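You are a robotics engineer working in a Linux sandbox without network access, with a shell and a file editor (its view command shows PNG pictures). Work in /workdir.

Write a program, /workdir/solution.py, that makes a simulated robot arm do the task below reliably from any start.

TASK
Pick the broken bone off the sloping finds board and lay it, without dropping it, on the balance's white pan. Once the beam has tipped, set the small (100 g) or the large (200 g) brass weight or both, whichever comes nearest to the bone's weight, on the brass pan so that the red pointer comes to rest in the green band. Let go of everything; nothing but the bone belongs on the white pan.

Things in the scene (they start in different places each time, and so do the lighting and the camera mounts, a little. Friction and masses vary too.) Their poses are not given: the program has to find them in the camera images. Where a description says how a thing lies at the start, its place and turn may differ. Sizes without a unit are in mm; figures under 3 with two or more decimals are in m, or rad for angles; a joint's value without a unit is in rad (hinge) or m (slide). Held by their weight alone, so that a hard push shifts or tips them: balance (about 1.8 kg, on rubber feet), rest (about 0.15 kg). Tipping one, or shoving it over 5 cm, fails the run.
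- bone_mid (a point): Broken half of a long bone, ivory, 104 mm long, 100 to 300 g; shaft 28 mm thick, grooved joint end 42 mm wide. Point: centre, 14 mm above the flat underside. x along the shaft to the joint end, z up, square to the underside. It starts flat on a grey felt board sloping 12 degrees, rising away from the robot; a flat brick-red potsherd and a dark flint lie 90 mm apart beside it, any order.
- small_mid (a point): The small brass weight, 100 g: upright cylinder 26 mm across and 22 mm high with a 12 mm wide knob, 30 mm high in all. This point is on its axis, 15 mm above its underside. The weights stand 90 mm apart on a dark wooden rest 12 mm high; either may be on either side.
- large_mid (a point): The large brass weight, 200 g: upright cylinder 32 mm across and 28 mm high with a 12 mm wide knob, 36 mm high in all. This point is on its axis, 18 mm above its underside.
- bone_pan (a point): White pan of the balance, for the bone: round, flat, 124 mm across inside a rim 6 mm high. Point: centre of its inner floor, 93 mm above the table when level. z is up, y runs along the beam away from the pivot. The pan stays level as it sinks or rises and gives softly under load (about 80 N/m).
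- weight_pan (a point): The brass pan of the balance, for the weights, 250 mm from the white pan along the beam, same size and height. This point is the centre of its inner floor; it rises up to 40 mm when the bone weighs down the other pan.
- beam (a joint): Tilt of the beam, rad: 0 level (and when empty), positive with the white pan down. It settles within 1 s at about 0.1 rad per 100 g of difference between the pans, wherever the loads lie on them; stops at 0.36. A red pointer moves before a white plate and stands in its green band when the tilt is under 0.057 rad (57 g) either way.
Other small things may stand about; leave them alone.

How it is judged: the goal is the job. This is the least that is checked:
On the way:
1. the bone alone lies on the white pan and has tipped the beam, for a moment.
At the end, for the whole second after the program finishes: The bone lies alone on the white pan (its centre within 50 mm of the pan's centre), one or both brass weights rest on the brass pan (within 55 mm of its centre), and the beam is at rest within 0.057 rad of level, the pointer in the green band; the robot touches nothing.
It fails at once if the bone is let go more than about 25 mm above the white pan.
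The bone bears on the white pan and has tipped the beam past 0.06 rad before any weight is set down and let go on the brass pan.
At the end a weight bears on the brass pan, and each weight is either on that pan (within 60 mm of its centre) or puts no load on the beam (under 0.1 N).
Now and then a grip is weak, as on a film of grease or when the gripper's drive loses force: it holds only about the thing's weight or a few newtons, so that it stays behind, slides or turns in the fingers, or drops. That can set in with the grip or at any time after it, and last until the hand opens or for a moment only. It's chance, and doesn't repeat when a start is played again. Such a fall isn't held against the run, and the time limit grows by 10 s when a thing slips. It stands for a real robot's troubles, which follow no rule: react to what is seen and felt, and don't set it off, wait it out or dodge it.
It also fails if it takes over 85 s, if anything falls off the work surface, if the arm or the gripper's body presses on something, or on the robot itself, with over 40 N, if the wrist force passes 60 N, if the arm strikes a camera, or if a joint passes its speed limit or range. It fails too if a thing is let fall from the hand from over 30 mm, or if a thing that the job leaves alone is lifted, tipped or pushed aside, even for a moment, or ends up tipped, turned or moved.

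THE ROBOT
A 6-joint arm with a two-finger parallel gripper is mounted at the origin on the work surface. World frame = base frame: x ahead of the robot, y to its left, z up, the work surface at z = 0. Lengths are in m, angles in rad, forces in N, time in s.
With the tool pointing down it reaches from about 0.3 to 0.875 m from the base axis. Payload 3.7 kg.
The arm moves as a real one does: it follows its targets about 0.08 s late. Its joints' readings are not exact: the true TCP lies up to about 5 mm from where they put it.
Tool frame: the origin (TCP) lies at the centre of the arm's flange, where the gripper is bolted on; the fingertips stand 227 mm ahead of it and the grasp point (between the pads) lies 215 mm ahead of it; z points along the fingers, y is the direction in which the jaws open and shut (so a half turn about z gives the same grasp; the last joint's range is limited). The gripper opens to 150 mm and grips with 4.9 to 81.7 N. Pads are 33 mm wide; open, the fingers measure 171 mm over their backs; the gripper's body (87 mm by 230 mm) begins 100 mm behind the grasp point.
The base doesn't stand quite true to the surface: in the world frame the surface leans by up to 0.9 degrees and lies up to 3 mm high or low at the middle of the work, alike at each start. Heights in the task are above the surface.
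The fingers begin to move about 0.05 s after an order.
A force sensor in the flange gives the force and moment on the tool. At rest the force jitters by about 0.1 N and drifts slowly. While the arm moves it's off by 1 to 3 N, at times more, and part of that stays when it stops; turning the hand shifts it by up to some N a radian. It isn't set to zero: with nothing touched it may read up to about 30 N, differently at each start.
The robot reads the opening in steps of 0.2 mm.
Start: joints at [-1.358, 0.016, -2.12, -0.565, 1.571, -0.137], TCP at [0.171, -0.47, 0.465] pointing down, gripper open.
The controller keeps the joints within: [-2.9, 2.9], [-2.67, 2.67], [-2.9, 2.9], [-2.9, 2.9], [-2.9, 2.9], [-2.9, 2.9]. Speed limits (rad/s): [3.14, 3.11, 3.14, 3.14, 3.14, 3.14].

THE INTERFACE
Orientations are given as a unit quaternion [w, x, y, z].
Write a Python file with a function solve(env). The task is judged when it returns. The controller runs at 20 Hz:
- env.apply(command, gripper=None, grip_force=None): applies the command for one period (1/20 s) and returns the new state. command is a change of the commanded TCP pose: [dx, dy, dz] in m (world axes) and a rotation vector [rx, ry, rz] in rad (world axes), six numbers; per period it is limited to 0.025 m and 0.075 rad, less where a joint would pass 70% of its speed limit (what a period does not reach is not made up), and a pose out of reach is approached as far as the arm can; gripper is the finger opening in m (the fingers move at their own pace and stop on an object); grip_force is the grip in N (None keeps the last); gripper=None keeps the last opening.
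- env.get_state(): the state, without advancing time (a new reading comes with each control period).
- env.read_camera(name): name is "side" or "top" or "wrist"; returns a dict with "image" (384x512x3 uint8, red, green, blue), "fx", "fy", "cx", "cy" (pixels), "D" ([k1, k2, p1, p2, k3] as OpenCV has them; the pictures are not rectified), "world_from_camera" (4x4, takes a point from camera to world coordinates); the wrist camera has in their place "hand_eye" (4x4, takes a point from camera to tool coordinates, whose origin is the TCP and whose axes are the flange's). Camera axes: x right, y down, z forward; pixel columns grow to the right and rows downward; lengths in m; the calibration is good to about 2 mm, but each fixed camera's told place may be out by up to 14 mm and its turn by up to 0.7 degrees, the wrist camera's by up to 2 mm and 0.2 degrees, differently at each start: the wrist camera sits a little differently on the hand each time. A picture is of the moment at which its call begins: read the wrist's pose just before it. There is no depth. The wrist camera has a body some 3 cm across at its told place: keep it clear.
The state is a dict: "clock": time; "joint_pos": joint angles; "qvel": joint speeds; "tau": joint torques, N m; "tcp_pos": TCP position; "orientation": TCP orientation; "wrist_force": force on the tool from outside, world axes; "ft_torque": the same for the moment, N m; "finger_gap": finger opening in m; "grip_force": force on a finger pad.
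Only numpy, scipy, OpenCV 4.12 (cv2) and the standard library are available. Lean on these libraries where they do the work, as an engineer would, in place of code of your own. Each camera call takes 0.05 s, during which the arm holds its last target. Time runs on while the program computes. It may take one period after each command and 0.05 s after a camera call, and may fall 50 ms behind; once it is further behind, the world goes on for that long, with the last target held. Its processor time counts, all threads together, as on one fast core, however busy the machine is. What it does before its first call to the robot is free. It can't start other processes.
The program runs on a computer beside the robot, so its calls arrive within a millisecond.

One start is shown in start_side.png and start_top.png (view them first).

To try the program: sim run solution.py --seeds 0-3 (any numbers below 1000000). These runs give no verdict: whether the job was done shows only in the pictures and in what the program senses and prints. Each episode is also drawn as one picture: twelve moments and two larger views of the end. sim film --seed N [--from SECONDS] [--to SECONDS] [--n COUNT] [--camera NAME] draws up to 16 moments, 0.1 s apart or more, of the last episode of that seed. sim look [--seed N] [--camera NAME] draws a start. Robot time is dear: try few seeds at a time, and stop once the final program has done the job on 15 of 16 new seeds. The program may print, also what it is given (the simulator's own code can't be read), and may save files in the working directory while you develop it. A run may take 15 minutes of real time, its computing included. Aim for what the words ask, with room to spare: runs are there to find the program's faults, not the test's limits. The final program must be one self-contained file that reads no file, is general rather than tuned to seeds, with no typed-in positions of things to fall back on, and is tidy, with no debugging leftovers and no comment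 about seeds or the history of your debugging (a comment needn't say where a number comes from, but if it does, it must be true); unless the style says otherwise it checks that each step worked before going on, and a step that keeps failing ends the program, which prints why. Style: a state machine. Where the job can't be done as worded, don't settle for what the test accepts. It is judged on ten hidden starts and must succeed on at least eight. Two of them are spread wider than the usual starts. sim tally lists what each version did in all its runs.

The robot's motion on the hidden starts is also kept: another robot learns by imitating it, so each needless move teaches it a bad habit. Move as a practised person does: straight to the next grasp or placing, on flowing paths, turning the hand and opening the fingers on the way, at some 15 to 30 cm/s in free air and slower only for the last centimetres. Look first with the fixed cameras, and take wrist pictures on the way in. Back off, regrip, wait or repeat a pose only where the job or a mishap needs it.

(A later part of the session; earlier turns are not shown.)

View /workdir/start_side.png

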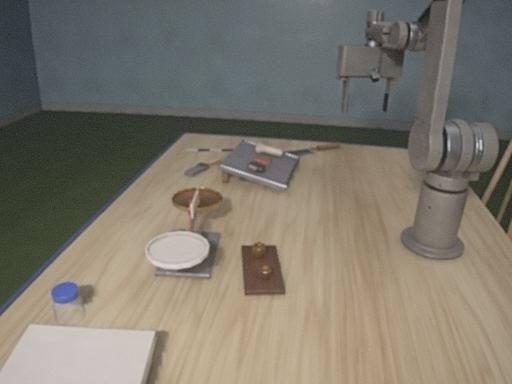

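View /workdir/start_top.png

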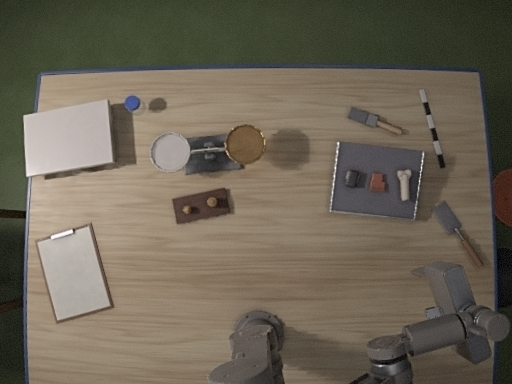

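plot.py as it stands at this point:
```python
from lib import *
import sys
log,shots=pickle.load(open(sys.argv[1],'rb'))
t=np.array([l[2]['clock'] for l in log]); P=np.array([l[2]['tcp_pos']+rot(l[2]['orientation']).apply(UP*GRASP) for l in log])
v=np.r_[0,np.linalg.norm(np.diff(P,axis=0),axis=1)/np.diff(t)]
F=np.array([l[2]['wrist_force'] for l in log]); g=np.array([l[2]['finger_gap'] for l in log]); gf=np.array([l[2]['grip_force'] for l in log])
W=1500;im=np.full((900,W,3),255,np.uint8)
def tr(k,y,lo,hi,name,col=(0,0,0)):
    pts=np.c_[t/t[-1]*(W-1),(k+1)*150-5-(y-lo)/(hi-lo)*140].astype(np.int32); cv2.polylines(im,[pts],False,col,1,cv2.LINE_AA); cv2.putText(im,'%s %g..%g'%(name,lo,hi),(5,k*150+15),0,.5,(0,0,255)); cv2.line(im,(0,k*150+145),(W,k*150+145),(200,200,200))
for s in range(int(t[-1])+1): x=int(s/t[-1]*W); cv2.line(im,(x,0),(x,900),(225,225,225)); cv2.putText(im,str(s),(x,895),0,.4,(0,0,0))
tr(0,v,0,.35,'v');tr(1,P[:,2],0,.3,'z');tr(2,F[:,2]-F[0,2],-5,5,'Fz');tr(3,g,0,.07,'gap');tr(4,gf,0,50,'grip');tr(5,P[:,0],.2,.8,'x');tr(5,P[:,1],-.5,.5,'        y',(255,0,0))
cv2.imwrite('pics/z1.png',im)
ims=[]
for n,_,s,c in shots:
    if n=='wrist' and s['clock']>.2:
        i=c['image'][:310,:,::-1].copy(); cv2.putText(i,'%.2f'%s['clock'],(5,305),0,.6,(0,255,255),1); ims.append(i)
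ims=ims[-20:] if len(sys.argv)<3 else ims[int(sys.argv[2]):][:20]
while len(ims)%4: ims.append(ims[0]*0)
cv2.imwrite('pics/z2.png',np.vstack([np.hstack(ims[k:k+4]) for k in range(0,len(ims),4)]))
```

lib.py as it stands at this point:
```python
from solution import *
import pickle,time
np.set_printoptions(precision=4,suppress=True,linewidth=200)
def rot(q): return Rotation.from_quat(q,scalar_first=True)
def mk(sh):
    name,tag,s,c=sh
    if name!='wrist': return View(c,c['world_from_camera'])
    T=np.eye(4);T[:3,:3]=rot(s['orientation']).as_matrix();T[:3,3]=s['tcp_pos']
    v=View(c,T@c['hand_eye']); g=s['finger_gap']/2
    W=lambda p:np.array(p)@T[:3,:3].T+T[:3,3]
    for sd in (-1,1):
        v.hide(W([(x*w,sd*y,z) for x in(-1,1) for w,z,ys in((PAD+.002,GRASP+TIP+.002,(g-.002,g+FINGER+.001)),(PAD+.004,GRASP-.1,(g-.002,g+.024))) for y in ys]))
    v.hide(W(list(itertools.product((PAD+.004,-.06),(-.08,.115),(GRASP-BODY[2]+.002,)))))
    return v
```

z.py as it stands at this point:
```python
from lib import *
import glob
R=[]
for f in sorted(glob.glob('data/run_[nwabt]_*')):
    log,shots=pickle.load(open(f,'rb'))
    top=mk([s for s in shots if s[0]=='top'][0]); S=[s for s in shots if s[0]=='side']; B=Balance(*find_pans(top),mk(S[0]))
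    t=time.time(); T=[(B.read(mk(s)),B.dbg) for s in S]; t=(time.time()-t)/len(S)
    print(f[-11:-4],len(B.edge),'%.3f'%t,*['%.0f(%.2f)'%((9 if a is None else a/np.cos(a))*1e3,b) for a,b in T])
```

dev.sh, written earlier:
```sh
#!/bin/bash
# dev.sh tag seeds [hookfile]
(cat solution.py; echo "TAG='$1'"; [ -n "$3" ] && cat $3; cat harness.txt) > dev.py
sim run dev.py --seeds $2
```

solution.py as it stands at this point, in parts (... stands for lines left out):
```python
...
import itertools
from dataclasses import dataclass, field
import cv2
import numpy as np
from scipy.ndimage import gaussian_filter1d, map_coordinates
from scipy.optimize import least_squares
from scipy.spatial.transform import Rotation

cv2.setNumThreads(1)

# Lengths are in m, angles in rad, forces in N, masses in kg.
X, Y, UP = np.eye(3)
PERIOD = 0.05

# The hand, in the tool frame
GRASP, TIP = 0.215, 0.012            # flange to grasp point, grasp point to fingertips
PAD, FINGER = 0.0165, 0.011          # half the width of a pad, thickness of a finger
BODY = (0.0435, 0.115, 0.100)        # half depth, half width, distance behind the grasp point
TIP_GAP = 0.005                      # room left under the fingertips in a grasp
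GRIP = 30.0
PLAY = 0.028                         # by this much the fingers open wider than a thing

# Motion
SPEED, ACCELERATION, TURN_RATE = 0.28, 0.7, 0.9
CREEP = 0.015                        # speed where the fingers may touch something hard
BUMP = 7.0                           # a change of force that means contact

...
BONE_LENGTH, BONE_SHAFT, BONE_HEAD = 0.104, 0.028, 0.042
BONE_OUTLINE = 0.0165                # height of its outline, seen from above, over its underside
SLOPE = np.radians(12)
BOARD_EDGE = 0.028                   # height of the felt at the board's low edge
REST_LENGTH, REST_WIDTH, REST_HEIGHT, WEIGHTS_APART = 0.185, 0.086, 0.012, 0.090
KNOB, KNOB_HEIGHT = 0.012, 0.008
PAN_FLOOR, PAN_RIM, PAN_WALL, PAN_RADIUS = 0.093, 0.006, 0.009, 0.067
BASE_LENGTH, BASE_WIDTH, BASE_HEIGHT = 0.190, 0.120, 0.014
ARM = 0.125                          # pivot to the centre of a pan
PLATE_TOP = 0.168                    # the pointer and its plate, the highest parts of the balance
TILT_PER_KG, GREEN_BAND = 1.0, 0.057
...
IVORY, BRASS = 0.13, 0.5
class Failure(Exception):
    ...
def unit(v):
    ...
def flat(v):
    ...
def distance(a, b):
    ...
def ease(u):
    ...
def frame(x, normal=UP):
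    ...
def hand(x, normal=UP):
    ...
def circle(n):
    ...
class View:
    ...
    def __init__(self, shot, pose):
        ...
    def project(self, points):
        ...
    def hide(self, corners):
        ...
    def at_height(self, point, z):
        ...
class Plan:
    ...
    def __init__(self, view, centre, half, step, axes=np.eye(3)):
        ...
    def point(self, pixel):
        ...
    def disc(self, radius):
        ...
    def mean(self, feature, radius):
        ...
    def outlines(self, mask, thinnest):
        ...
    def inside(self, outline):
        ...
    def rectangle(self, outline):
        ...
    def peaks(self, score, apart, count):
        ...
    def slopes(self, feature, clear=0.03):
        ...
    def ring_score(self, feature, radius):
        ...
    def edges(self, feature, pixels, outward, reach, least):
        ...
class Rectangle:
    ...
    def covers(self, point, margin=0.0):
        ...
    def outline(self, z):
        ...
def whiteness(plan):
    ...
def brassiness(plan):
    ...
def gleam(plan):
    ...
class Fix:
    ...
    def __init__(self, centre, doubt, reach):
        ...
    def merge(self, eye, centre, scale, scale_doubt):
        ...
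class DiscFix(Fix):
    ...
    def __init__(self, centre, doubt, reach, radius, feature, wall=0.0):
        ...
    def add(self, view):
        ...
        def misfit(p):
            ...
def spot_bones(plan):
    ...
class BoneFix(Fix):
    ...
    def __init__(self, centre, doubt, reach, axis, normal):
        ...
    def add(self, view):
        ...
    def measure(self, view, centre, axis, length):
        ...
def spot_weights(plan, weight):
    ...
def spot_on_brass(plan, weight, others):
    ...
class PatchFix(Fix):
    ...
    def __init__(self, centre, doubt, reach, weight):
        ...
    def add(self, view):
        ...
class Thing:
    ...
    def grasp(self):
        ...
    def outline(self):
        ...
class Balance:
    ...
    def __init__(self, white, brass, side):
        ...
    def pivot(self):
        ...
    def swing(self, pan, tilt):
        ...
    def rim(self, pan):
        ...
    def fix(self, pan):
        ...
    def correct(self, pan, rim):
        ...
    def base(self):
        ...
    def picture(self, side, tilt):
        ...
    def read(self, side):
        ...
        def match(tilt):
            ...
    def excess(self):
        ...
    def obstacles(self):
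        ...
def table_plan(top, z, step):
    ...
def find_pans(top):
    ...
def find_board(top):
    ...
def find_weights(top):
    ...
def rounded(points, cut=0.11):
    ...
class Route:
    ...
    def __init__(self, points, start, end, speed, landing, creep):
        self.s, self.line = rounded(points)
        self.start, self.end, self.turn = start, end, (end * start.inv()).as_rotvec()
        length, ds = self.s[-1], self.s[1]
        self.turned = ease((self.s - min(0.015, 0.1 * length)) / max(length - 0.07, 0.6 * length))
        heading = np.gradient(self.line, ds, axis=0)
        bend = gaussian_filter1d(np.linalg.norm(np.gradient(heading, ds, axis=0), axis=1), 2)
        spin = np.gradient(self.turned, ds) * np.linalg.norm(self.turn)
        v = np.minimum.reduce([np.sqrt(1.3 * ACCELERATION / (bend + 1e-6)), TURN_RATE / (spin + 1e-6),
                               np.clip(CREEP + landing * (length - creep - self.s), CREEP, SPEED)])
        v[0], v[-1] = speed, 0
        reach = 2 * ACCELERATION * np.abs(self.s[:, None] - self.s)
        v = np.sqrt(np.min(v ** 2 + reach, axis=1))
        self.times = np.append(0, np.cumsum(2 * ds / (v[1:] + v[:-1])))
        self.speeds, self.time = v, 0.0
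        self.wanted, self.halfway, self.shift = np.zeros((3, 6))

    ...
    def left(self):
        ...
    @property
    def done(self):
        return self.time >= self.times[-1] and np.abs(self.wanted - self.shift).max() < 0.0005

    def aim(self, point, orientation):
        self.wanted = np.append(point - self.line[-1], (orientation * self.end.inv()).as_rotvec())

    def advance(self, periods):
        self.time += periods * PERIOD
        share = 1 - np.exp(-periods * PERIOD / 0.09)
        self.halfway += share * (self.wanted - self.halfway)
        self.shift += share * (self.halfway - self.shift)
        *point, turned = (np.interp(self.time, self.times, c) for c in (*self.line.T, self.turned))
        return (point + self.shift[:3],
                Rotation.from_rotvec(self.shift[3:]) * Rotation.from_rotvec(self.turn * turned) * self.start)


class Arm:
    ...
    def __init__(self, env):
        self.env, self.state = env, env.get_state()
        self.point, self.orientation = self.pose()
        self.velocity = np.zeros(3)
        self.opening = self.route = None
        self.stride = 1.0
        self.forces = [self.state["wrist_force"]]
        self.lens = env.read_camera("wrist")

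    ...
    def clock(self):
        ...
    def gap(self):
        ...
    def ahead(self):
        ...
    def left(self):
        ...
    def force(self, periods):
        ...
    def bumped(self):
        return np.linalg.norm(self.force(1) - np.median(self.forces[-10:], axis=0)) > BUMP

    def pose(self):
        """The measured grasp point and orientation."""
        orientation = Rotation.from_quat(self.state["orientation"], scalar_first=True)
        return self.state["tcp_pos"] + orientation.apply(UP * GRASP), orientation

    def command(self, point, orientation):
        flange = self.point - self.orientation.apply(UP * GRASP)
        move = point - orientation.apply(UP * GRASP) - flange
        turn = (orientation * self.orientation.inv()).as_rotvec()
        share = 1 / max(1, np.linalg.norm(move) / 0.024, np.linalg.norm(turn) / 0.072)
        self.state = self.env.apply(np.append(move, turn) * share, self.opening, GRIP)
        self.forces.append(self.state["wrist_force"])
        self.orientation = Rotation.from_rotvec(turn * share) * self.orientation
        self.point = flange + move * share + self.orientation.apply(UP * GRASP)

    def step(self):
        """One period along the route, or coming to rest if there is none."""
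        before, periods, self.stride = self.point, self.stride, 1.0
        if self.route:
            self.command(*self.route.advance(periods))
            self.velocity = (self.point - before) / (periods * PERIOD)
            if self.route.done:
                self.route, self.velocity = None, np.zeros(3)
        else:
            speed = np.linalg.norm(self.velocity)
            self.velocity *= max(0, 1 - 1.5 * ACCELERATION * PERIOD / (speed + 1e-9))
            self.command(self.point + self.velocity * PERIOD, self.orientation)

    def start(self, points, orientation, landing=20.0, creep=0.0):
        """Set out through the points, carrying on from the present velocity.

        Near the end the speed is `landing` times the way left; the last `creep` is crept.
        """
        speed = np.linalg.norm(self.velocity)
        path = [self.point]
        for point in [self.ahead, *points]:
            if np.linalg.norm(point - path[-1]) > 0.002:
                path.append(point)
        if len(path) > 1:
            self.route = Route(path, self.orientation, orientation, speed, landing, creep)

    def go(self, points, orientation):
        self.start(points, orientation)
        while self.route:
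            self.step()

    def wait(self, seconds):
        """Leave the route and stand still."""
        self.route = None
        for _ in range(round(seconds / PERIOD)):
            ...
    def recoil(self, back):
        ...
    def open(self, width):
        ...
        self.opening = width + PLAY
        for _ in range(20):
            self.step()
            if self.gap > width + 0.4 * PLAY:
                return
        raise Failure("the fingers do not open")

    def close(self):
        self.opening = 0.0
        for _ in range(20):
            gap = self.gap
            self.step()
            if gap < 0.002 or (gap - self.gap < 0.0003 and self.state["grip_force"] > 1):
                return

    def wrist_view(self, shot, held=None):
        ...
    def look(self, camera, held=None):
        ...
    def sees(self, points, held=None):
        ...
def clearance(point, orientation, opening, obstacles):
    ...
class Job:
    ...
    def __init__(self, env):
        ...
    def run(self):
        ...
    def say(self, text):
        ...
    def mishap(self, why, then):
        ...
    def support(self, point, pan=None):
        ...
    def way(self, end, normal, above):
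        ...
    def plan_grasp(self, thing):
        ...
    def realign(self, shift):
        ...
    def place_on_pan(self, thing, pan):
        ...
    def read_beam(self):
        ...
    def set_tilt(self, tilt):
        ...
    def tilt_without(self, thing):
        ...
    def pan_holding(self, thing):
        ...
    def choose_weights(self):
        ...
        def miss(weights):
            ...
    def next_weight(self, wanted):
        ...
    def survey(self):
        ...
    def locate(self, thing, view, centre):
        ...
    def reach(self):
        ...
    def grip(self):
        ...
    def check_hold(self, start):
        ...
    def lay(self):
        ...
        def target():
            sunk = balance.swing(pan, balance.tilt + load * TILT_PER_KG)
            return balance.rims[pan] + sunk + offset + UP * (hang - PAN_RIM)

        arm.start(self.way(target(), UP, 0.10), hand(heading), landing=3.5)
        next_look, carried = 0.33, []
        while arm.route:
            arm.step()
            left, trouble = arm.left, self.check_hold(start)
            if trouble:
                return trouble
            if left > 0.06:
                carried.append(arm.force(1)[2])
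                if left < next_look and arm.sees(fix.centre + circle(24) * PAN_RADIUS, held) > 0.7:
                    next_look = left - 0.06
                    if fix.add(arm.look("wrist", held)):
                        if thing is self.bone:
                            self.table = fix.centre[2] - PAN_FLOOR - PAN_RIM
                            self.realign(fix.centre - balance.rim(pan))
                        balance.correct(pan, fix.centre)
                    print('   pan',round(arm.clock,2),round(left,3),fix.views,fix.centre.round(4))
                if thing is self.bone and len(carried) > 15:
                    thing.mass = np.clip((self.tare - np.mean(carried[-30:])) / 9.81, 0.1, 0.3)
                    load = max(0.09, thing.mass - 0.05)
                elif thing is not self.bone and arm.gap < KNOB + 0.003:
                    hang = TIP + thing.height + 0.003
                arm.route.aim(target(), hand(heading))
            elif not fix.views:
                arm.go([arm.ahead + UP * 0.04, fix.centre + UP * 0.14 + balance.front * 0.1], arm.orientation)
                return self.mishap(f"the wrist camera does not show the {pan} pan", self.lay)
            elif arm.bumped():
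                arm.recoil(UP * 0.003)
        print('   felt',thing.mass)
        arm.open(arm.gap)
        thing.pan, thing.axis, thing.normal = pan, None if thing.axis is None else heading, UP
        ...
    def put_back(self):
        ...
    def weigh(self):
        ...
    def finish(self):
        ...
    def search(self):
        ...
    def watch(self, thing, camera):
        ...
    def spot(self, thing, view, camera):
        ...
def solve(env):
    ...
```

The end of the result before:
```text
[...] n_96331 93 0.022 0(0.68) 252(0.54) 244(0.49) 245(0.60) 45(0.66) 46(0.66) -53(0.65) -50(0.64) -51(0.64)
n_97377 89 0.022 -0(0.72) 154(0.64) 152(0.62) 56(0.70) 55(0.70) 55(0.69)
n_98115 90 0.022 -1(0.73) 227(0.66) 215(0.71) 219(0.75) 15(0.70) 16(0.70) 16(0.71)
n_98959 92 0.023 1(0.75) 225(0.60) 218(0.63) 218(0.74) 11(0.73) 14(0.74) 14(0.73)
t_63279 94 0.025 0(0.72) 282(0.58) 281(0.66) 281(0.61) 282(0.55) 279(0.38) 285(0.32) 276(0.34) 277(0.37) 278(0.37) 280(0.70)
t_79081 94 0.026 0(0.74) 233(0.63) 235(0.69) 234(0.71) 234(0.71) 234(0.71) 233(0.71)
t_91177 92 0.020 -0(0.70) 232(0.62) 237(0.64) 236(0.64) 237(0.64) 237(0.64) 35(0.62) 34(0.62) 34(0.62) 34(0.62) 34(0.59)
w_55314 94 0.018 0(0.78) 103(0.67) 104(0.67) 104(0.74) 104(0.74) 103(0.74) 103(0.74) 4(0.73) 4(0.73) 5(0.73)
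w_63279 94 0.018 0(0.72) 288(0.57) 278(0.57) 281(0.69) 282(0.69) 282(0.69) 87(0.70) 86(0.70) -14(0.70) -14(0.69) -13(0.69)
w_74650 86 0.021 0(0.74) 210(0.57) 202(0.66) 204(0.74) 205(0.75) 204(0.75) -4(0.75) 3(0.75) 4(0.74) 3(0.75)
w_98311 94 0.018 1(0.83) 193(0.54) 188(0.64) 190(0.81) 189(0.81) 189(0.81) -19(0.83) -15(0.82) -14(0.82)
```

```bash
cd /workdir; cat > h_inj.py <<'E'
_ch=Job.check_hold
def check_hold(self,start):
    a=self.arm
    if not hasattr(self,'fired'): self.fired=False; self.fire=0
    if not self.fired and self.thing.name.endswith(WHO) and a.route and COND(a,start):
        self.fired=True; self.fire=STEPS; a.opening=a.gap+OPEN; print('INJECT',round(a.clock,2),a.point.round(3))
    elif self.fire:
        self.fire-=1
        if not self.fire: a.opening=0.0
        return None
    return _ch(self,start)
Job.check_hold=check_hold
E
cat > h_wrong.py <<'E'
_cw=Job.choose_weights
def cw(self):
    if not self.wanted: self.bone.mass+=0.07
    return _cw(self)
Job.choose_weights=cw
E
F='  pan \|tilt [0-9]\|felt\|drawn\|printed\|  fix'
./dev.sh x 22-23 h_wrong.py | grep -v "$F"
(cat h_inj.py; echo "WHO='weight';STEPS=3;OPEN=.006;COND=lambda a,s:a.left<.1") > h1.py; ./dev.sh y 14 h1.py | grep -v "$F"
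(cat h_inj.py; echo "WHO='bone';STEPS=3;OPEN=.012;COND=lambda a,s:a.left<.13") > h1.py; ./dev.sh y 15-16 h1.py | grep -v "$F"
(cat h_inj.py; echo "WHO='bone';STEPS=3;OPEN=.012;COND=lambda a,s:np.linalg.norm(a.point-s)>.025") > h1.py; ./dev.sh y 18 h1.py | grep -v "$F"
```

```text
seed 22: ran (25.95 s, 0.05 s of it while the program computed)
  peaks (forces smoothed over 0.04 s; joint_speed as a share of its limit): {'wrist_N': 3.51, 'joint_speed': 0.48}
       gap 0.025842
      7.7 s  tilt +0.123 rad: the bone weighs about 124 g
       gap 0.031506
     13.3 s  tilt -0.077 rad: the bone weighs about 123 g
       gap 0.031506
     18.7 s  tilt +0.123 rad: the bone weighs about 124 g
       gap 0.025311
     24.2 s  tilt +0.024 rad: the bone weighs about 124 g
     24.6 s  balanced with the small weight
    log 63817 stalls []
seed 23: ran (19.12 s, 0.07 s of it while the program computed)
  peaks (forces smoothed over 0.04 s; joint_speed as a share of its limit): {'wrist_N': 3.73, 'joint_speed': 0.36}
       gap 0.025842
      3.1 s  the bone slipped from the fingers
      4.1 s  found the bone
       at [ 0.458 -0.443  0.052] [ 0.92649484 -0.37630748  0.        ]
       gap 0.025842
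     11.7 s  tilt +0.218 rad: the bone weighs about 224 g
       gap 0.031506
     17.0 s  tilt +0.028 rad: the bone weighs about 228 g
     17.7 s  balanced with the large weight
    log 86385 stalls [(np.float64(3.77), np.float64(0.15))]
2 run
seed 14: ran (21.4 s)
  peaks (forces smoothed over 0.04 s; joint_speed as a share of its limit): {'wrist_N': 4.43, 'joint_speed': 0.48}
       gap 0.025842
      7.2 s  tilt +0.289 rad: the bone weighs about 301 g
       gap 0.031506
    INJECT 11.05 [0.651 0.044 0.213]
     11.6 s  the large weight slipped from the fingers
     13.4 s  found the large weight on the brass pan
       at [0.669 0.02  0.107] None
     13.8 s  tilt +0.098 rad: the bone weighs about 299 g
       gap 0.025134
     19.7 s  tilt -0.002 rad: the bone weighs about 298 g
     20.0 s  balanced with the large weight and the small weight
    log 94724 stalls [(np.float64(12.85), np.float64(0.15))]
1 run
seed 15: ran (15.35 s)
  peaks (forces smoothed over 0.04 s; joint_speed as a share of its limit): {'wrist_N': 3.39, 'joint_speed': 0.36}
       gap 0.025842
    INJECT 5.05 [0.521 0.141 0.192]
      5.6 s  the bone slipped from the fingers
      7.0 s  found the bone on the white pan
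       at [0.537 0.166 0.075] [0.97694489 0.21349167 0.        ]
      7.5 s  tilt +0.155 rad: the bone weighs about 157 g
       gap 0.031328999999999996
     13.6 s  tilt -0.048 rad: the bone weighs about 152 g
     13.9 s  balanced with the large weight
    log 76590 stalls [(np.float64(6.75), np.float64(0.15))]
seed 16: ran (15.91 s, 0.11 s of it while the program computed)
  peaks (forces smoothed over 0.04 s; joint_speed as a share of its limit): {'wrist_N': 3.96, 'joint_speed': 0.33}
       gap 0.025842
    INJECT 5.96 [0.478 0.276 0.183]
      6.5 s  the bone slipped from the fingers
      8.0 s  found the bone on the white pan
       at [0.499 0.302 0.064] [0.84121456 0.54070146 0.        ]
      8.5 s  tilt +0.235 rad: the bone weighs about 242 g
       gap 0.031506
     14.2 s  tilt +0.037 rad: the bone weighs about 237 g
     14.5 s  balanced with the large weight
    log 69805 stalls [(np.float64(7.71), np.float64(0.15))]
2 run
seed 18: ran (19.2 s)
  peaks (forces smoothed over 0.04 s; joint_speed as a share of its limit): {'wrist_N': 3.6, 'joint_speed': 0.39}
       gap 0.025842
    INJECT 3.4 [ 0.522 -0.276  0.103]
      3.9 s  the bone slipped from the fingers
      5.3 s  found the bone
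       at [ 0.519 -0.273  0.05 ] [ 0.96903224 -0.24693422  0.        ]
       gap 0.025842
     12.5 s  tilt +0.175 rad: the bone weighs about 178 g
       gap 0.031328999999999996
     17.6 s  tilt -0.019 rad: the bone weighs about 181 g
     17.8 s  balanced with the large weight
    log 87603 stalls [(np.float64(5.0), np.float64(0.15))]
1 run
```

```bash
cd /workdir; python3 - <<'E'
import cv2,glob,numpy as np
def last(s): return sorted(glob.glob('pics/film_*_%d.png'%s),key=lambda f:int(f.split('_')[1]))[-1]
r=[cv2.imread(last(s))[675:] for s in (22,14,15,16)]
cv2.imwrite('pics/z3.png',cv2.resize(np.vstack([np.hstack(r[:2]),np.hstack(r[2:])]),None,fx=.85,fy=.85))
E
python3 plot.py data/run_x_63817.pkl
```

View /workdir/pics/z3.png

View /workdir/pics/z1.png

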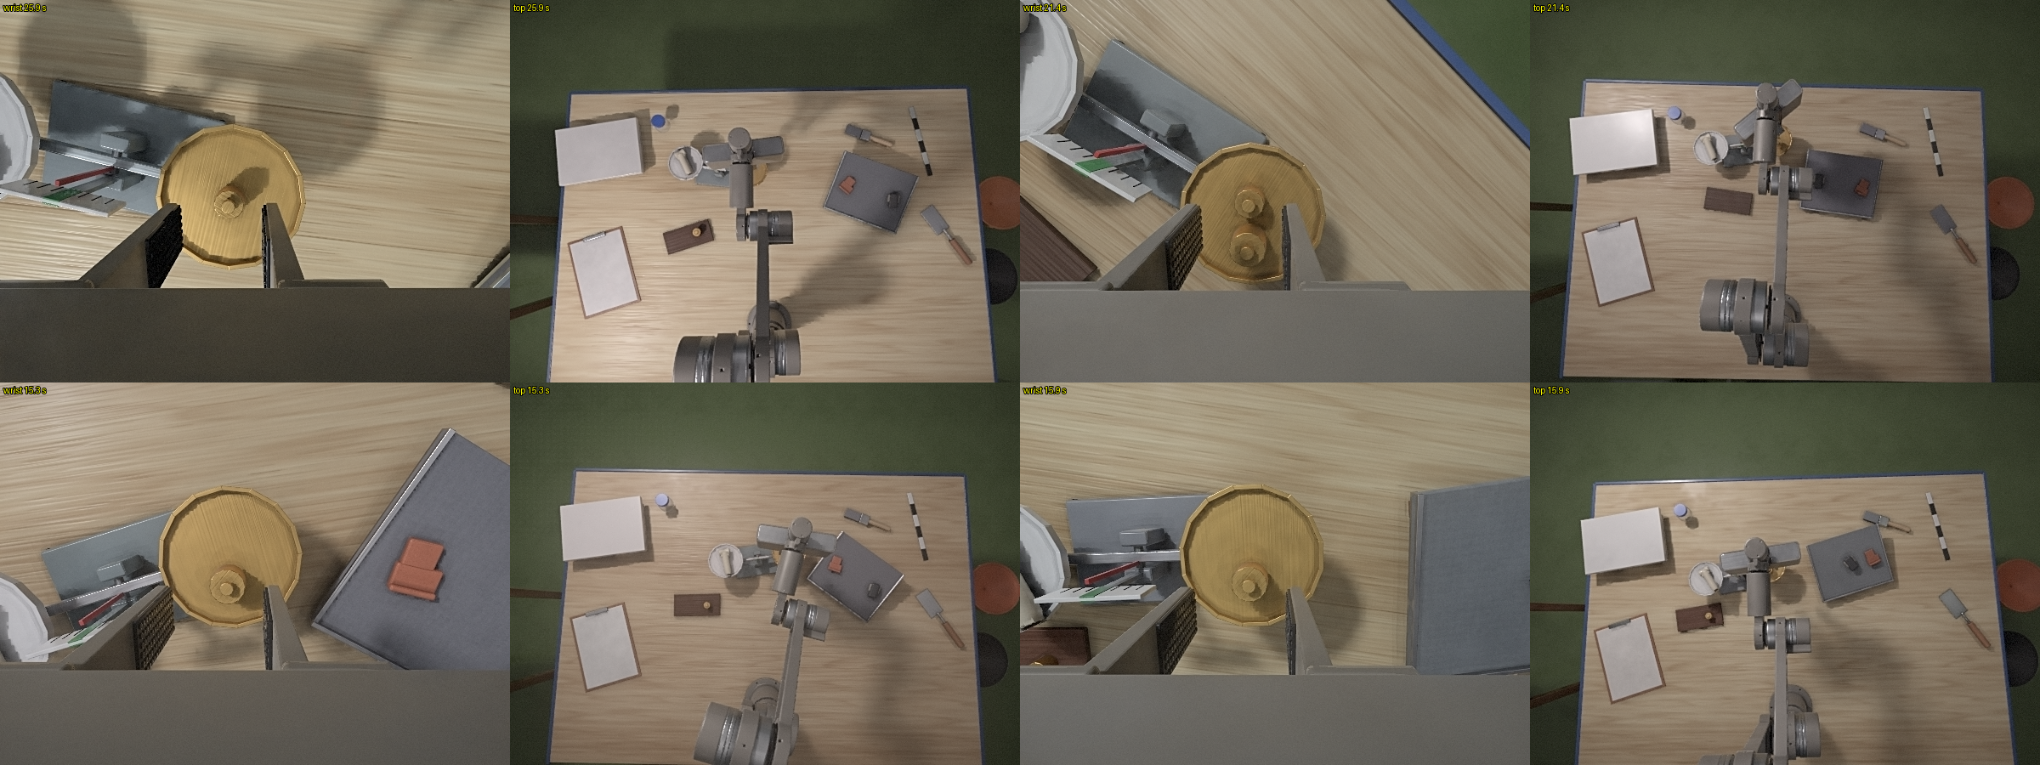

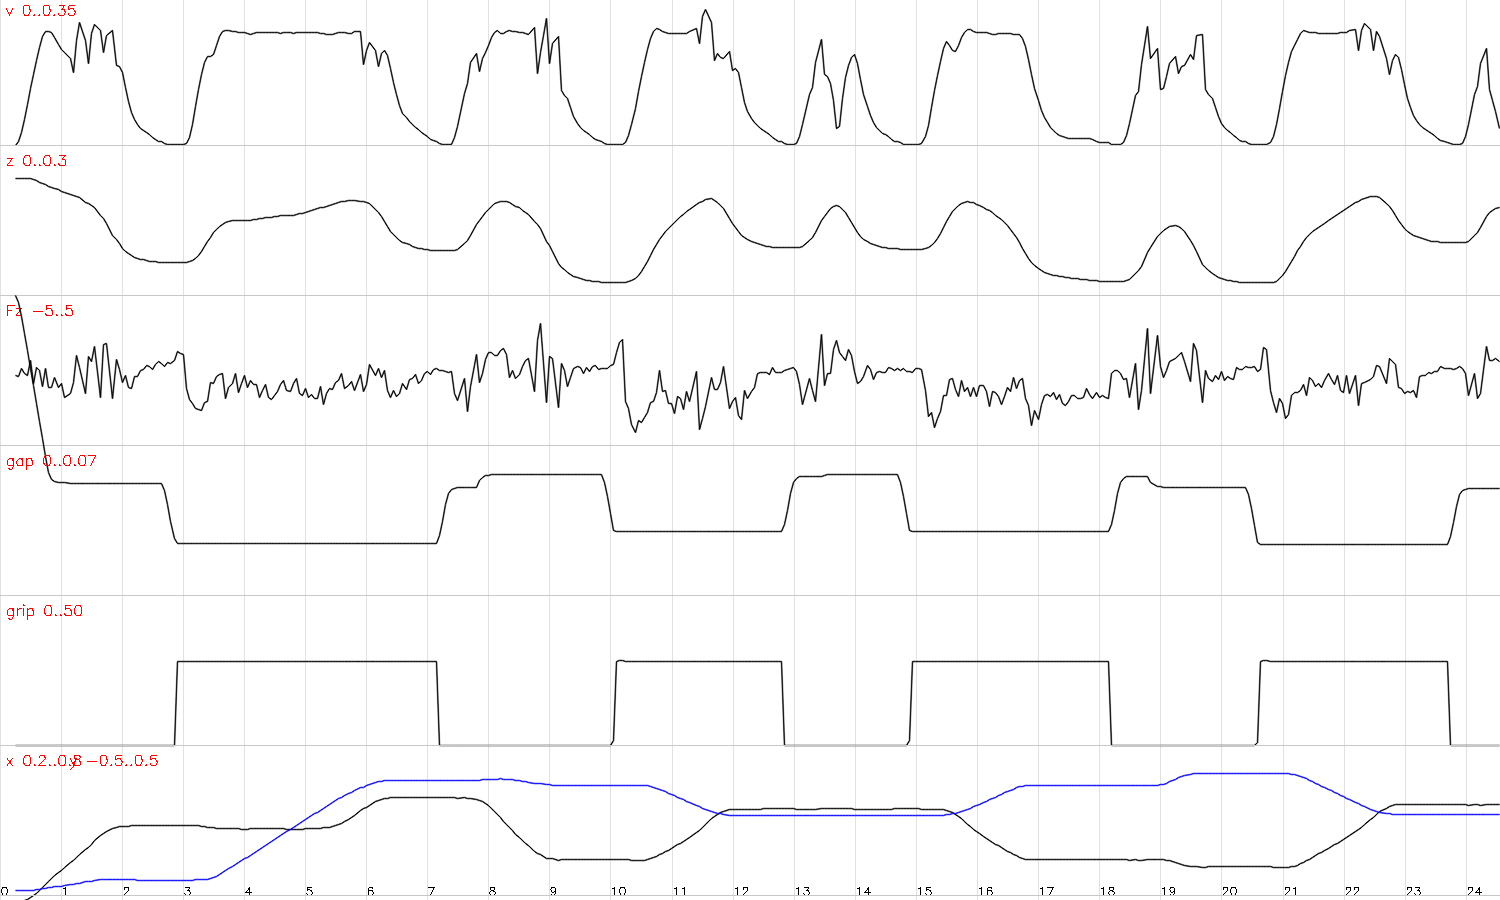

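```bash
cd /workdir; cat > z.py <<'E'
from lib import *
import glob
for f in sorted(glob.glob('data/run_[nxa]_*')):
    log,shots=pickle.load(open(f,'rb')); out=[]
    for i in range(3,len(log)):
        if all(l[1]==0 for l in log[i-3:i+1]) and log[i-1][2]['grip_force']>25:
            s,p=log[i][2],log[i-1][2]
            if s['grip_force']<25 or abs(s['finger_gap']-p['finger_gap'])>.0005 and log[i-2][2]['grip_force']>25: out.append((round(s['clock'],2),round(s['grip_force'],1),round(s['finger_gap'],4)))
    if out: print(f,out)
E
python3 z.py
python3 - <<'E'
s=open('solution.py').read()
def rep(a,b,n=1):
    global s
    assert s.count(a)==n,(s.count(a),a)
    s=s.replace(a,b)
rep("GRIP = 30.0\n","GRIP, LIGHT_GRIP = 30.0, 5.0\n")
rep("self.opening, GRIP)","self.opening, self.grip)")
rep("        self.stride = 1.0\n        self.forces","        self.grip, self.stride = GRIP, 1.0\n        self.forces")
rep("    def close(self):\n        self.opening = 0.0\n","    def close(self):\n        self.opening, self.grip = 0.0, GRIP\n")
rep('''            elif arm.bumped():
                arm.recoil(UP * 0.003)
''','''            elif arm.bumped():
                arm.recoil(UP * 0.003)
            elif thing is self.bone and arm.point[2] - hang < balance.rim(pan)[2] + 0.004:
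                arm.grip = LIGHT_GRIP    # a bone that has turned in the fingers can now settle flat
''')
open('solution.py','w').write(s)
E
cat > h_turn.py <<'E'
_g=Job.grip
def grip(self):
    a=self.arm
    if self.thing is self.bone:
        a.go([a.point+UP*.012,a.point+UP*.005],a.orientation*Rotation.from_rotvec(Y*ANG,degrees=True)); a.wait(.3)
    return _g(self)
Job.grip=grip
_o=Arm.open
def op(self,w):
    self.look('side'); _o(self,w)
Arm.open=op
E
F='  pan \|tilt [0-9]\|felt\|drawn\|printed\|  fix'
(cat h_turn.py; echo "ANG=35") > h1.py; ./dev.sh z 7 h1.py | grep -v "$F";(cat h_turn.py; echo "ANG=-30") > h1.py; ./dev.sh z 14 h1.py | grep -v "$F"
cat > z.py <<'E'
from lib import *
import glob
rows=[]
for f in sorted(glob.glob('data/run_z_*')):
    log,shots=pickle.load(open(f,'rb'))
    top=mk([s for s in shots if s[0]=='top'][0]); S=[s for s in shots if s[0]=='side']; B=Balance(*find_pans(top),mk(S[0])); r=[]
    for s in (S[1],S[2],S[-1]):
        v=mk(s); u=v.project(B.seen_at)[0].astype(int); r.append(cv2.resize(v.image[u[1]-45:u[1]+40,u[0]-55:u[0]+55,::-1],(512,384),interpolation=cv2.INTER_CUBIC))
    w=[s for s in shots if s[0]=='wrist' and s[2]['clock']<S[1][2]['clock']][-1]
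    rows.append(np.hstack([w[3]['image'][...,::-1]]+r))
cv2.imwrite('pics/z1.png',np.vstack(rows))
E
python3 z.py
```

View /workdir/pics/z1.png

```text
data/run_n_02286.pkl [(3.35, 16.9, 0.026)]
data/run_n_80085.pkl [(16.96, 5.1, 0.0257), (17.86, 14.0, 0.0255)]
data/run_n_86385.pkl [(2.83, 13.6, 0.026)]
data/run_n_87603.pkl [(5.17, 23.6, 0.0258)]
data/run_n_98115.pkl [(2.74, 22.5, 0.0258), (4.74, 17.8, 0.026)]
data/run_x_86385.pkl [(2.82, 24.4, 0.0258)]
seed 7: ran (46.67 s, 0.07 s of it while the program computed)
  peaks (forces smoothed over 0.04 s; joint_speed as a share of its limit): {'wrist_N': 46.82, 'joint_speed': 0.7}
       gap 0.055931999999999996
      3.7 s  the fingers closed to 56 mm on the bone
      6.1 s  found the bone
       at [ 0.433 -0.376  0.055] [ 0.914055   -0.40559025  0.        ]
      7.2 s  the bone is not where it was seen
      8.5 s  found the bone
       at [ 0.426 -0.375  0.054] [ 0.92308158 -0.3846042   0.        ]
       gap 0.055931999999999996
     11.9 s  the fingers closed to 56 mm on the bone
     14.3 s  found the bone
       at [ 0.428 -0.375  0.054] [ 0.92183057 -0.38759307  0.        ]
       gap 0.055931999999999996
     18.2 s  the fingers closed to 56 mm on the bone
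     20.5 s  found the bone
       at [ 0.426 -0.375  0.054] [ 0.92924211 -0.36947137  0.        ]
       gap 0.055931999999999996
     24.4 s  the fingers closed to 56 mm on the bone
     25.7 s  found the bone
       at [ 0.431 -0.375  0.055] [ 0.90911354 -0.4165484   0.        ]
     26.6 s  the bone is not where it was seen
     28.2 s  found the bone
       at [ 0.426 -0.374  0.054] [ 0.92534056 -0.37913697  0.        ]
       gap 0.025842
     36.9 s  tilt +0.093 rad: the bone weighs about 94 g
       gap 0.000531
     39.2 s  the fingers closed to 1 mm on the small weight
    Stopped: the small weight is nowhere to be seen
    log 55314 stalls [(np.float64(4.72), np.float64(0.15)), (np.float64(5.77), np.float64(0.15)), (np.float64(8.22), np.float64(0.15)), (np.float64(12.92), np.float64(0.15)), (np.float64(13.97), np.float64(0.15)), (np.float64(19.17), np.float64(0.15)), (np.float64(20.22), np.float64(0.15)), (np.float64(25.42), np.float64(0.15)), (np.float64(27.87), np.float64(0.15)), (np.float64(40.77), np.float64(0.15)), (np.float64(41.82), np.float64(0.15))]
1 run
seed 14: ran (21.8 s)
  peaks (forces smoothed over 0.04 s; joint_speed as a share of its limit): {'wrist_N': 4.26, 'joint_speed': 0.7}
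       gap 0.025842
      8.4 s  tilt +0.290 rad: the bone weighs about 302 g
       gap 0.031506
     14.2 s  tilt +0.099 rad: the bone weighs about 300 g
       gap 0.025311
     20.1 s  tilt -0.001 rad: the bone weighs about 299 g
     20.4 s  balanced with the large weight and the small weight
    log 94724 stalls []
1 run
```

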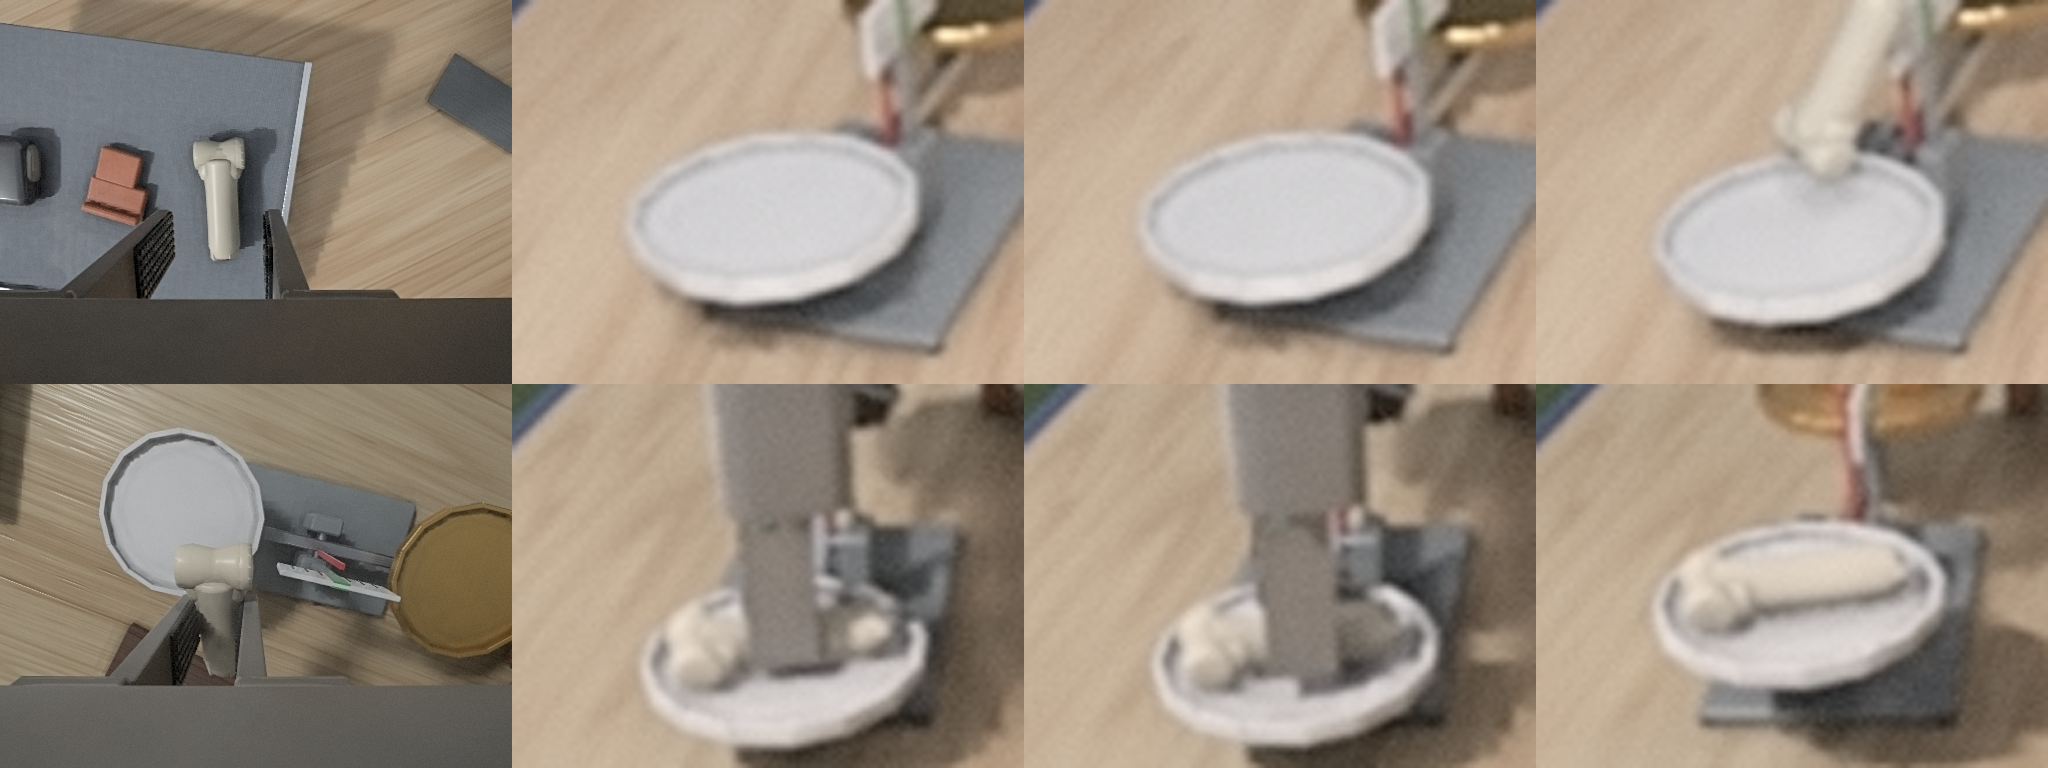

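```bash
cd /workdir; cat > z.py <<'E'
from lib import *
import glob
for f in sorted(glob.glob('data/run_n_*'))[:5]+['data/run_z_55314.pkl']:
    log,shots=pickle.load(open(f,'rb')); s0=shots[0][2]
    p=s0['tcp_pos'].copy();R=rot(s0['orientation']); T=[0];P=[p+R.apply(UP*GRASP)];M=[];t=[];RR=[R];MR=[]
    for c,g,s in log:
        T.append(s['clock']-.05);P.append(P[-1]);RR.append(R)
        p=p+c[:3];R=Rotation.from_rotvec(c[3:])*R; T.append(s['clock']);P.append(p+R.apply(UP*GRASP));RR.append(R)
        M.append(s['tcp_pos']+rot(s['orientation']).apply(UP*GRASP));t.append(s['clock']);MR.append(rot(s['orientation']))
    P=np.array(P);t=np.array(t);M=np.array(M); T=np.array(T)+np.arange(len(T))*1e-9
    out=[]
    for lag in (.07,.08,.09):
        e=M-np.column_stack([np.interp(t-lag,T,c) for c in P.T]); o=np.zeros(3);O=[]
        for x in e: o=o+.15*(x-o);O.append(o)
        out.append('%.1f/%.1f'%(np.linalg.norm(e,axis=1).max()*1e3,np.linalg.norm(O,axis=1).max()*1e3))
    print(f,out,e[-1]*1e3,(MR[-1]*R.inv()).as_rotvec())
E
python3 z.py
```

```text
data/run_n_02286.pkl ['8.8/4.8', '6.5/2.8', '8.3/4.2'] [ 1.1276 -0.2738  2.21  ] [-0.001  -0.0052 -0.0001]
data/run_n_63817.pkl ['7.5/4.2', '5.4/2.5', '8.1/3.8'] [1.1383 0.0578 2.1305] [ 0.0001 -0.0053  0.    ]
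data/run_n_69805.pkl ['6.3/2.7', '4.0/2.0', '7.3/3.5'] [0.2931 0.5225 1.0715] [ 0.0001 -0.0032  0.001 ]
data/run_n_76590.pkl ['6.0/3.1', '4.1/2.1', '8.4/3.9'] [ 1.1118 -0.262   2.1517] [-0.0013 -0.0052  0.    ]
data/run_n_80085.pkl ['9.1/5.5', '6.7/4.1', '8.6/4.4'] [ 0.7186 -0.588   3.7233] [-0.0007 -0.0052 -0.0025]
data/run_z_55314.pkl ['98.5/96.0', '97.2/95.9', '97.8/97.3'] [39.7904 44.6502 56.5486] [ 0.3671  0.1302 -0.0093]
```

```bash
cd /workdir; python3 - <<'E'
s=open('solution.py').read()
def rep(a,b,n=1):
    global s
    assert s.count(a)==n,(s.count(a),a)
    s=s.replace(a,b)
def between(a,b,new):
    global s
    i=s.index(a); j=s.index(b,i); s=s[:i]+new+s[j:]
rep("PERIOD = 0.05\n","PERIOD, LAG = 0.05, 0.08\n")
rep('''        self.forces = [self.state["wrist_force"]]
''','''        self.forces, self.moves = [self.state["wrist_force"]], []
''')
between("    def command(self, point","    def start(self",'''    def command(self, point, orientation):
        flange = self.point - self.orientation.apply(UP * GRASP)
        move = point - orientation.apply(UP * GRASP) - flange
        turn = (orientation * self.orientation.inv()).as_rotvec()
        share = 1 / max(1, np.linalg.norm(move) / 0.024, np.linalg.norm(turn) / 0.072)
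        self.state = self.env.apply(np.append(move, turn) * share, self.opening, self.grip)
        self.forces.append(self.state["wrist_force"])
        self.orientation = Rotation.from_rotvec(turn * share) * self.orientation
        before, self.point = self.point, flange + move * share + self.orientation.apply(UP * GRASP)
        self.moves = self.moves[-7:] + [(self.clock, np.array([self.point - before, turn * share]))]

    def on_track(self):
        """Compare the arm with its commands, and allow for any motion that the controller left out."""
        point, orientation = self.pose()
        pending = sum(move * np.clip((clock + LAG - self.clock) / PERIOD, 0, 1) for clock, move in self.moves)
        error = pending + (point - self.point, (orientation * self.orientation.inv()).as_rotvec())
        speed, rate = np.max([np.linalg.norm(move, axis=1) for _, move in self.moves], axis=0) / PERIOD
        usual = np.array([0.0015 + 0.04 * speed + 0.01 * rate, 0.006 + 0.1 * speed + 0.04 * rate])
        excess = np.maximum(0, 1 - usual / (np.linalg.norm(error, axis=1) + 1e-9))
        self.point = self.point + excess[0] * error[0]
        self.orientation = Rotation.from_rotvec(excess[1] * error[1]) * self.orientation
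        if excess.any(): print('   OFF',round(self.clock,2),excess.round(2),error.round(4).ravel())
        return excess.max() < 0.2

    def step(self):
        """One period along the route, or coming to rest if there is none."""
        before, periods, self.stride = self.point, self.stride, 1.0
        if not self.route:
            speed = np.linalg.norm(self.velocity)
            self.velocity *= max(0, 1 - 1.5 * ACCELERATION * PERIOD / (speed + 1e-9))
            self.command(self.point + self.velocity * PERIOD, self.orientation)
            return
        self.command(*self.route.advance(periods))
        self.velocity = (self.point - before) / (periods * PERIOD)
        if not self.on_track():
            self.route.delay(periods)
        elif self.route.done:
            self.route, self.velocity = None, np.zeros(3)

''')
rep('''    def advance(self, periods):''','''    def delay(self, periods):
        """Wait for an arm that has fallen behind."""
        self.time -= 0.7 * periods * PERIOD
        self.delays += 1
        if self.delays > 100:
            raise Failure("the arm cannot follow its route")

    def advance(self, periods):''')
rep("self.speeds, self.time = v, 0.0","self.time, self.delays = 0.0, 0")
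open('solution.py','w').write(s)
E
F='  pan \|tilt [0-9]\|felt\|drawn\|printed\|  fix'
(cat h_turn.py; echo "ANG=35") > h1.py; ./dev.sh z 7 h1.py | grep -v "$F" | head -70
```

```text
seed 7: stopped at 68.55 s: the program stopped with an error, or used up its computing time (68.55 s)
  peaks (forces smoothed over 0.04 s; joint_speed as a share of its limit): {'wrist_N': 33.21, 'joint_speed': 0.7}
       OFF 3.05 [0.   0.11] [ 0.0021 -0.0013 -0.0013  0.0251  0.0573 -0.0026]
       OFF 3.1 [0.   0.07] [ 0.0027 -0.0017 -0.0021  0.0267  0.06   -0.0027]
       OFF 3.15 [0.   0.16] [ 0.003  -0.0018 -0.0034  0.0299  0.0662 -0.0024]
       OFF 3.2 [0.   0.17] [ 0.0029 -0.0017 -0.0058  0.0318  0.0671 -0.0026]
       OFF 3.25 [0.   0.06] [ 0.0025 -0.0016 -0.0086  0.0303  0.0599 -0.0031]
       gap 0.055931999999999996
      3.6 s  the fingers closed to 56 mm on the bone
       OFF 3.7 [0.63 0.84] [ 0.0029 -0.0024 -0.0059  0.0215  0.0499 -0.003 ]
       OFF 4.9 [0.04 0.04] [ 0.0014 -0.0009 -0.0049  0.0099  0.0116 -0.0005]
       OFF 6.35 [0.   0.14] [ 0.0012 -0.0018 -0.0091 -0.0259 -0.0575 -0.003 ]
       OFF 6.4 [0.   0.05] [ 0.0014 -0.0019 -0.0101 -0.0262 -0.0574 -0.0026]
       OFF 6.45 [0.   0.18] [ 0.0016 -0.0021 -0.0112 -0.0293 -0.0637 -0.0023]
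       OFF 6.5 [0.   0.13] [ 0.0018 -0.0023 -0.0123 -0.028  -0.0615 -0.0025]
       OFF 6.55 [0.   0.14] [ 0.0021 -0.0025 -0.0135 -0.0278 -0.0613 -0.0025]
       OFF 6.6 [0.   0.15] [ 0.0023 -0.0026 -0.0146 -0.0281 -0.0621 -0.0026]
       OFF 6.65 [0.06 0.09] [ 0.0026 -0.0028 -0.0156 -0.0258 -0.0574 -0.0025]
       OFF 6.7 [0.   0.03] [ 0.0027 -0.0027 -0.0155 -0.0251 -0.056  -0.0025]
       OFF 6.75 [0.04 0.05] [ 0.003  -0.0028 -0.016  -0.0254 -0.0569 -0.0024]
       OFF 6.8 [0.01 0.01] [ 0.0034 -0.0029 -0.0157 -0.0252 -0.0553 -0.002 ]
       OFF 6.85 [0.01 0.  ] [ 0.0035 -0.0029 -0.0158 -0.0246 -0.0541 -0.0019]
       OFF 7.0 [0.   0.03] [ 0.0051 -0.0035 -0.0154 -0.0294 -0.0634 -0.0008]
       OFF 7.05 [0.   0.02] [ 0.0054 -0.0037 -0.0158 -0.0272 -0.0587 -0.0003]
       OFF 7.1 [0.02 0.  ] [ 0.0047 -0.0033 -0.0174 -0.0241 -0.0536 -0.0007]
       OFF 7.15 [0.03 0.  ] [ 0.004  -0.003  -0.0178 -0.0234 -0.0527 -0.0011]
       OFF 7.2 [0.02 0.  ] [ 0.0037 -0.0029 -0.0173 -0.0236 -0.0527 -0.0013]
       OFF 7.25 [0.07 0.05] [ 0.0035 -0.003  -0.0169 -0.024  -0.0527 -0.0015]
      7.7 s  found the bone
       at [ 0.425 -0.374  0.054] [ 0.92751234 -0.37379254  0.        ]
       OFF 7.8 [0.85 0.83] [ 0.0024 -0.0022 -0.0168 -0.0204 -0.0469 -0.0024]
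       OFF 9.15 [0.26 0.  ] [-0.0009 -0.0002  0.011   0.0116  0.014   0.0008]
       OFF 9.2 [0.2 0. ] [-0.0004 -0.0004  0.0086  0.0104  0.013   0.0009]
       OFF 9.25 [0.24 0.  ] [ 0.0001 -0.0008  0.0077  0.0086  0.0114  0.0009]
       OFF 9.3 [0.22 0.  ] [ 0.0003 -0.0009  0.0065  0.008   0.0108  0.0009]
       OFF 9.35 [0.13 0.  ] [ 0.0005 -0.0009  0.005   0.0078  0.0106  0.001 ]
       OFF 9.4 [0.05 0.01] [ 0.0006 -0.001   0.0043  0.0078  0.0105  0.001 ]
       OFF 9.45 [0. 0.] [ 0.0005 -0.0009  0.004   0.0078  0.0104  0.001 ]
       OFF 9.5 [0.   0.05] [ 0.0004 -0.0007  0.0038  0.0083  0.0108  0.001 ]
       OFF 9.55 [0.   0.01] [ 0.0003 -0.0006  0.0036  0.0083  0.0106  0.0009]
       OFF 9.6 [0.06 0.16] [ 0.0003 -0.0006  0.0036  0.008   0.0104  0.0009]
       OFF 9.7 [0.11 0.  ] [ 0.0005 -0.0007  0.0039  0.0058  0.0078  0.0008]
       OFF 9.8 [0.11 0.06] [ 0.0002 -0.0005  0.0032  0.0065  0.0085  0.0007]
       OFF 9.85 [0.   0.02] [ 0.0001 -0.0004  0.0028  0.0063  0.0081  0.0007]
       OFF 9.95 [0.   0.01] [ 0.0002 -0.0004  0.0027  0.0062  0.0079  0.0008]
       OFF 10.0 [0.   0.04] [ 0.0001 -0.0002  0.0025  0.0065  0.0081  0.0008]
       OFF 10.05 [0.   0.12] [ 0.     -0.0002  0.0024  0.0064  0.0079  0.0007]
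       OFF 10.15 [0.01 0.  ] [ 0.0001 -0.0003  0.0026  0.0051  0.0065  0.0007]
       OFF 10.25 [0.02 0.06] [ 0.     -0.0001  0.0024  0.0057  0.007   0.0006]
       OFF 10.3 [0.   0.03] [-0.0001 -0.      0.0022  0.0056  0.0068  0.0006]
       OFF 10.4 [0.02 0.  ] [ 0.     -0.0001  0.0024  0.0051  0.0063  0.0006]
       OFF 10.45 [0. 0.] [ 0.     -0.0001  0.0024  0.0051  0.0063  0.0006]
       OFF 10.6 [0.12 0.  ] [ 0.0013 -0.0003  0.0033  0.003   0.0036  0.0014]
       OFF 11.1 [0.   0.06] [ 0.0018 -0.0011  0.001   0.0253  0.054  -0.0006]
       OFF 11.15 [0.   0.14] [ 0.0021 -0.0013 -0.0002  0.0292  0.062  -0.0011]
       OFF 11.2 [0.  0.1] [ 0.0027 -0.0018 -0.0011  0.0301  0.0639 -0.0014]
       OFF 11.25 [0.   0.19] [ 0.0032 -0.002  -0.0024  0.0335  0.0713 -0.0012]
       OFF 11.3 [0.   0.18] [ 0.0032 -0.002  -0.0046  0.0339  0.07   -0.0014]
       OFF 11.35 [0.   0.07] [ 0.0029 -0.0019 -0.0075  0.0322  0.0624 -0.0022]
       gap 0.055931999999999996
     11.8 s  the fingers closed to 56 mm on the bone
       OFF 11.8 [0.62 0.85] [ 0.0033 -0.0027 -0.0053  0.0237  0.0525 -0.0022]
       OFF 13.0 [0.   0.01] [ 0.0016 -0.0012 -0.0045  0.0095  0.0114 -0.0004]
       OFF 14.45 [0.   0.14] [ 0.0014 -0.0021 -0.009  -0.0259 -0.0572 -0.003 ]
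       OFF 14.5 [0.   0.05] [ 0.0016 -0.0022 -0.0099 -0.0263 -0.0573 -0.0025]
       OFF 14.55 [0.   0.18] [ 0.0018 -0.0024 -0.011  -0.0293 -0.0633 -0.0022]
       OFF 14.6 [0.   0.13] [ 0.002  -0.0026 -0.0121 -0.028  -0.0612 -0.0025]
       OFF 14.65 [0.   0.14] [ 0.0023 -0.0028 -0.0132 -0.0279 -0.0611 -0.0025]
       OFF 14.7 [0.   0.15] [ 0.0026 -0.003  -0.0144 -0.028  -0.0618 -0.0026]
       OFF 14.75 [0.05 0.09] [ 0.0028 -0.0031 -0.0154 -0.0258 -0.0571 -0.0025]
```

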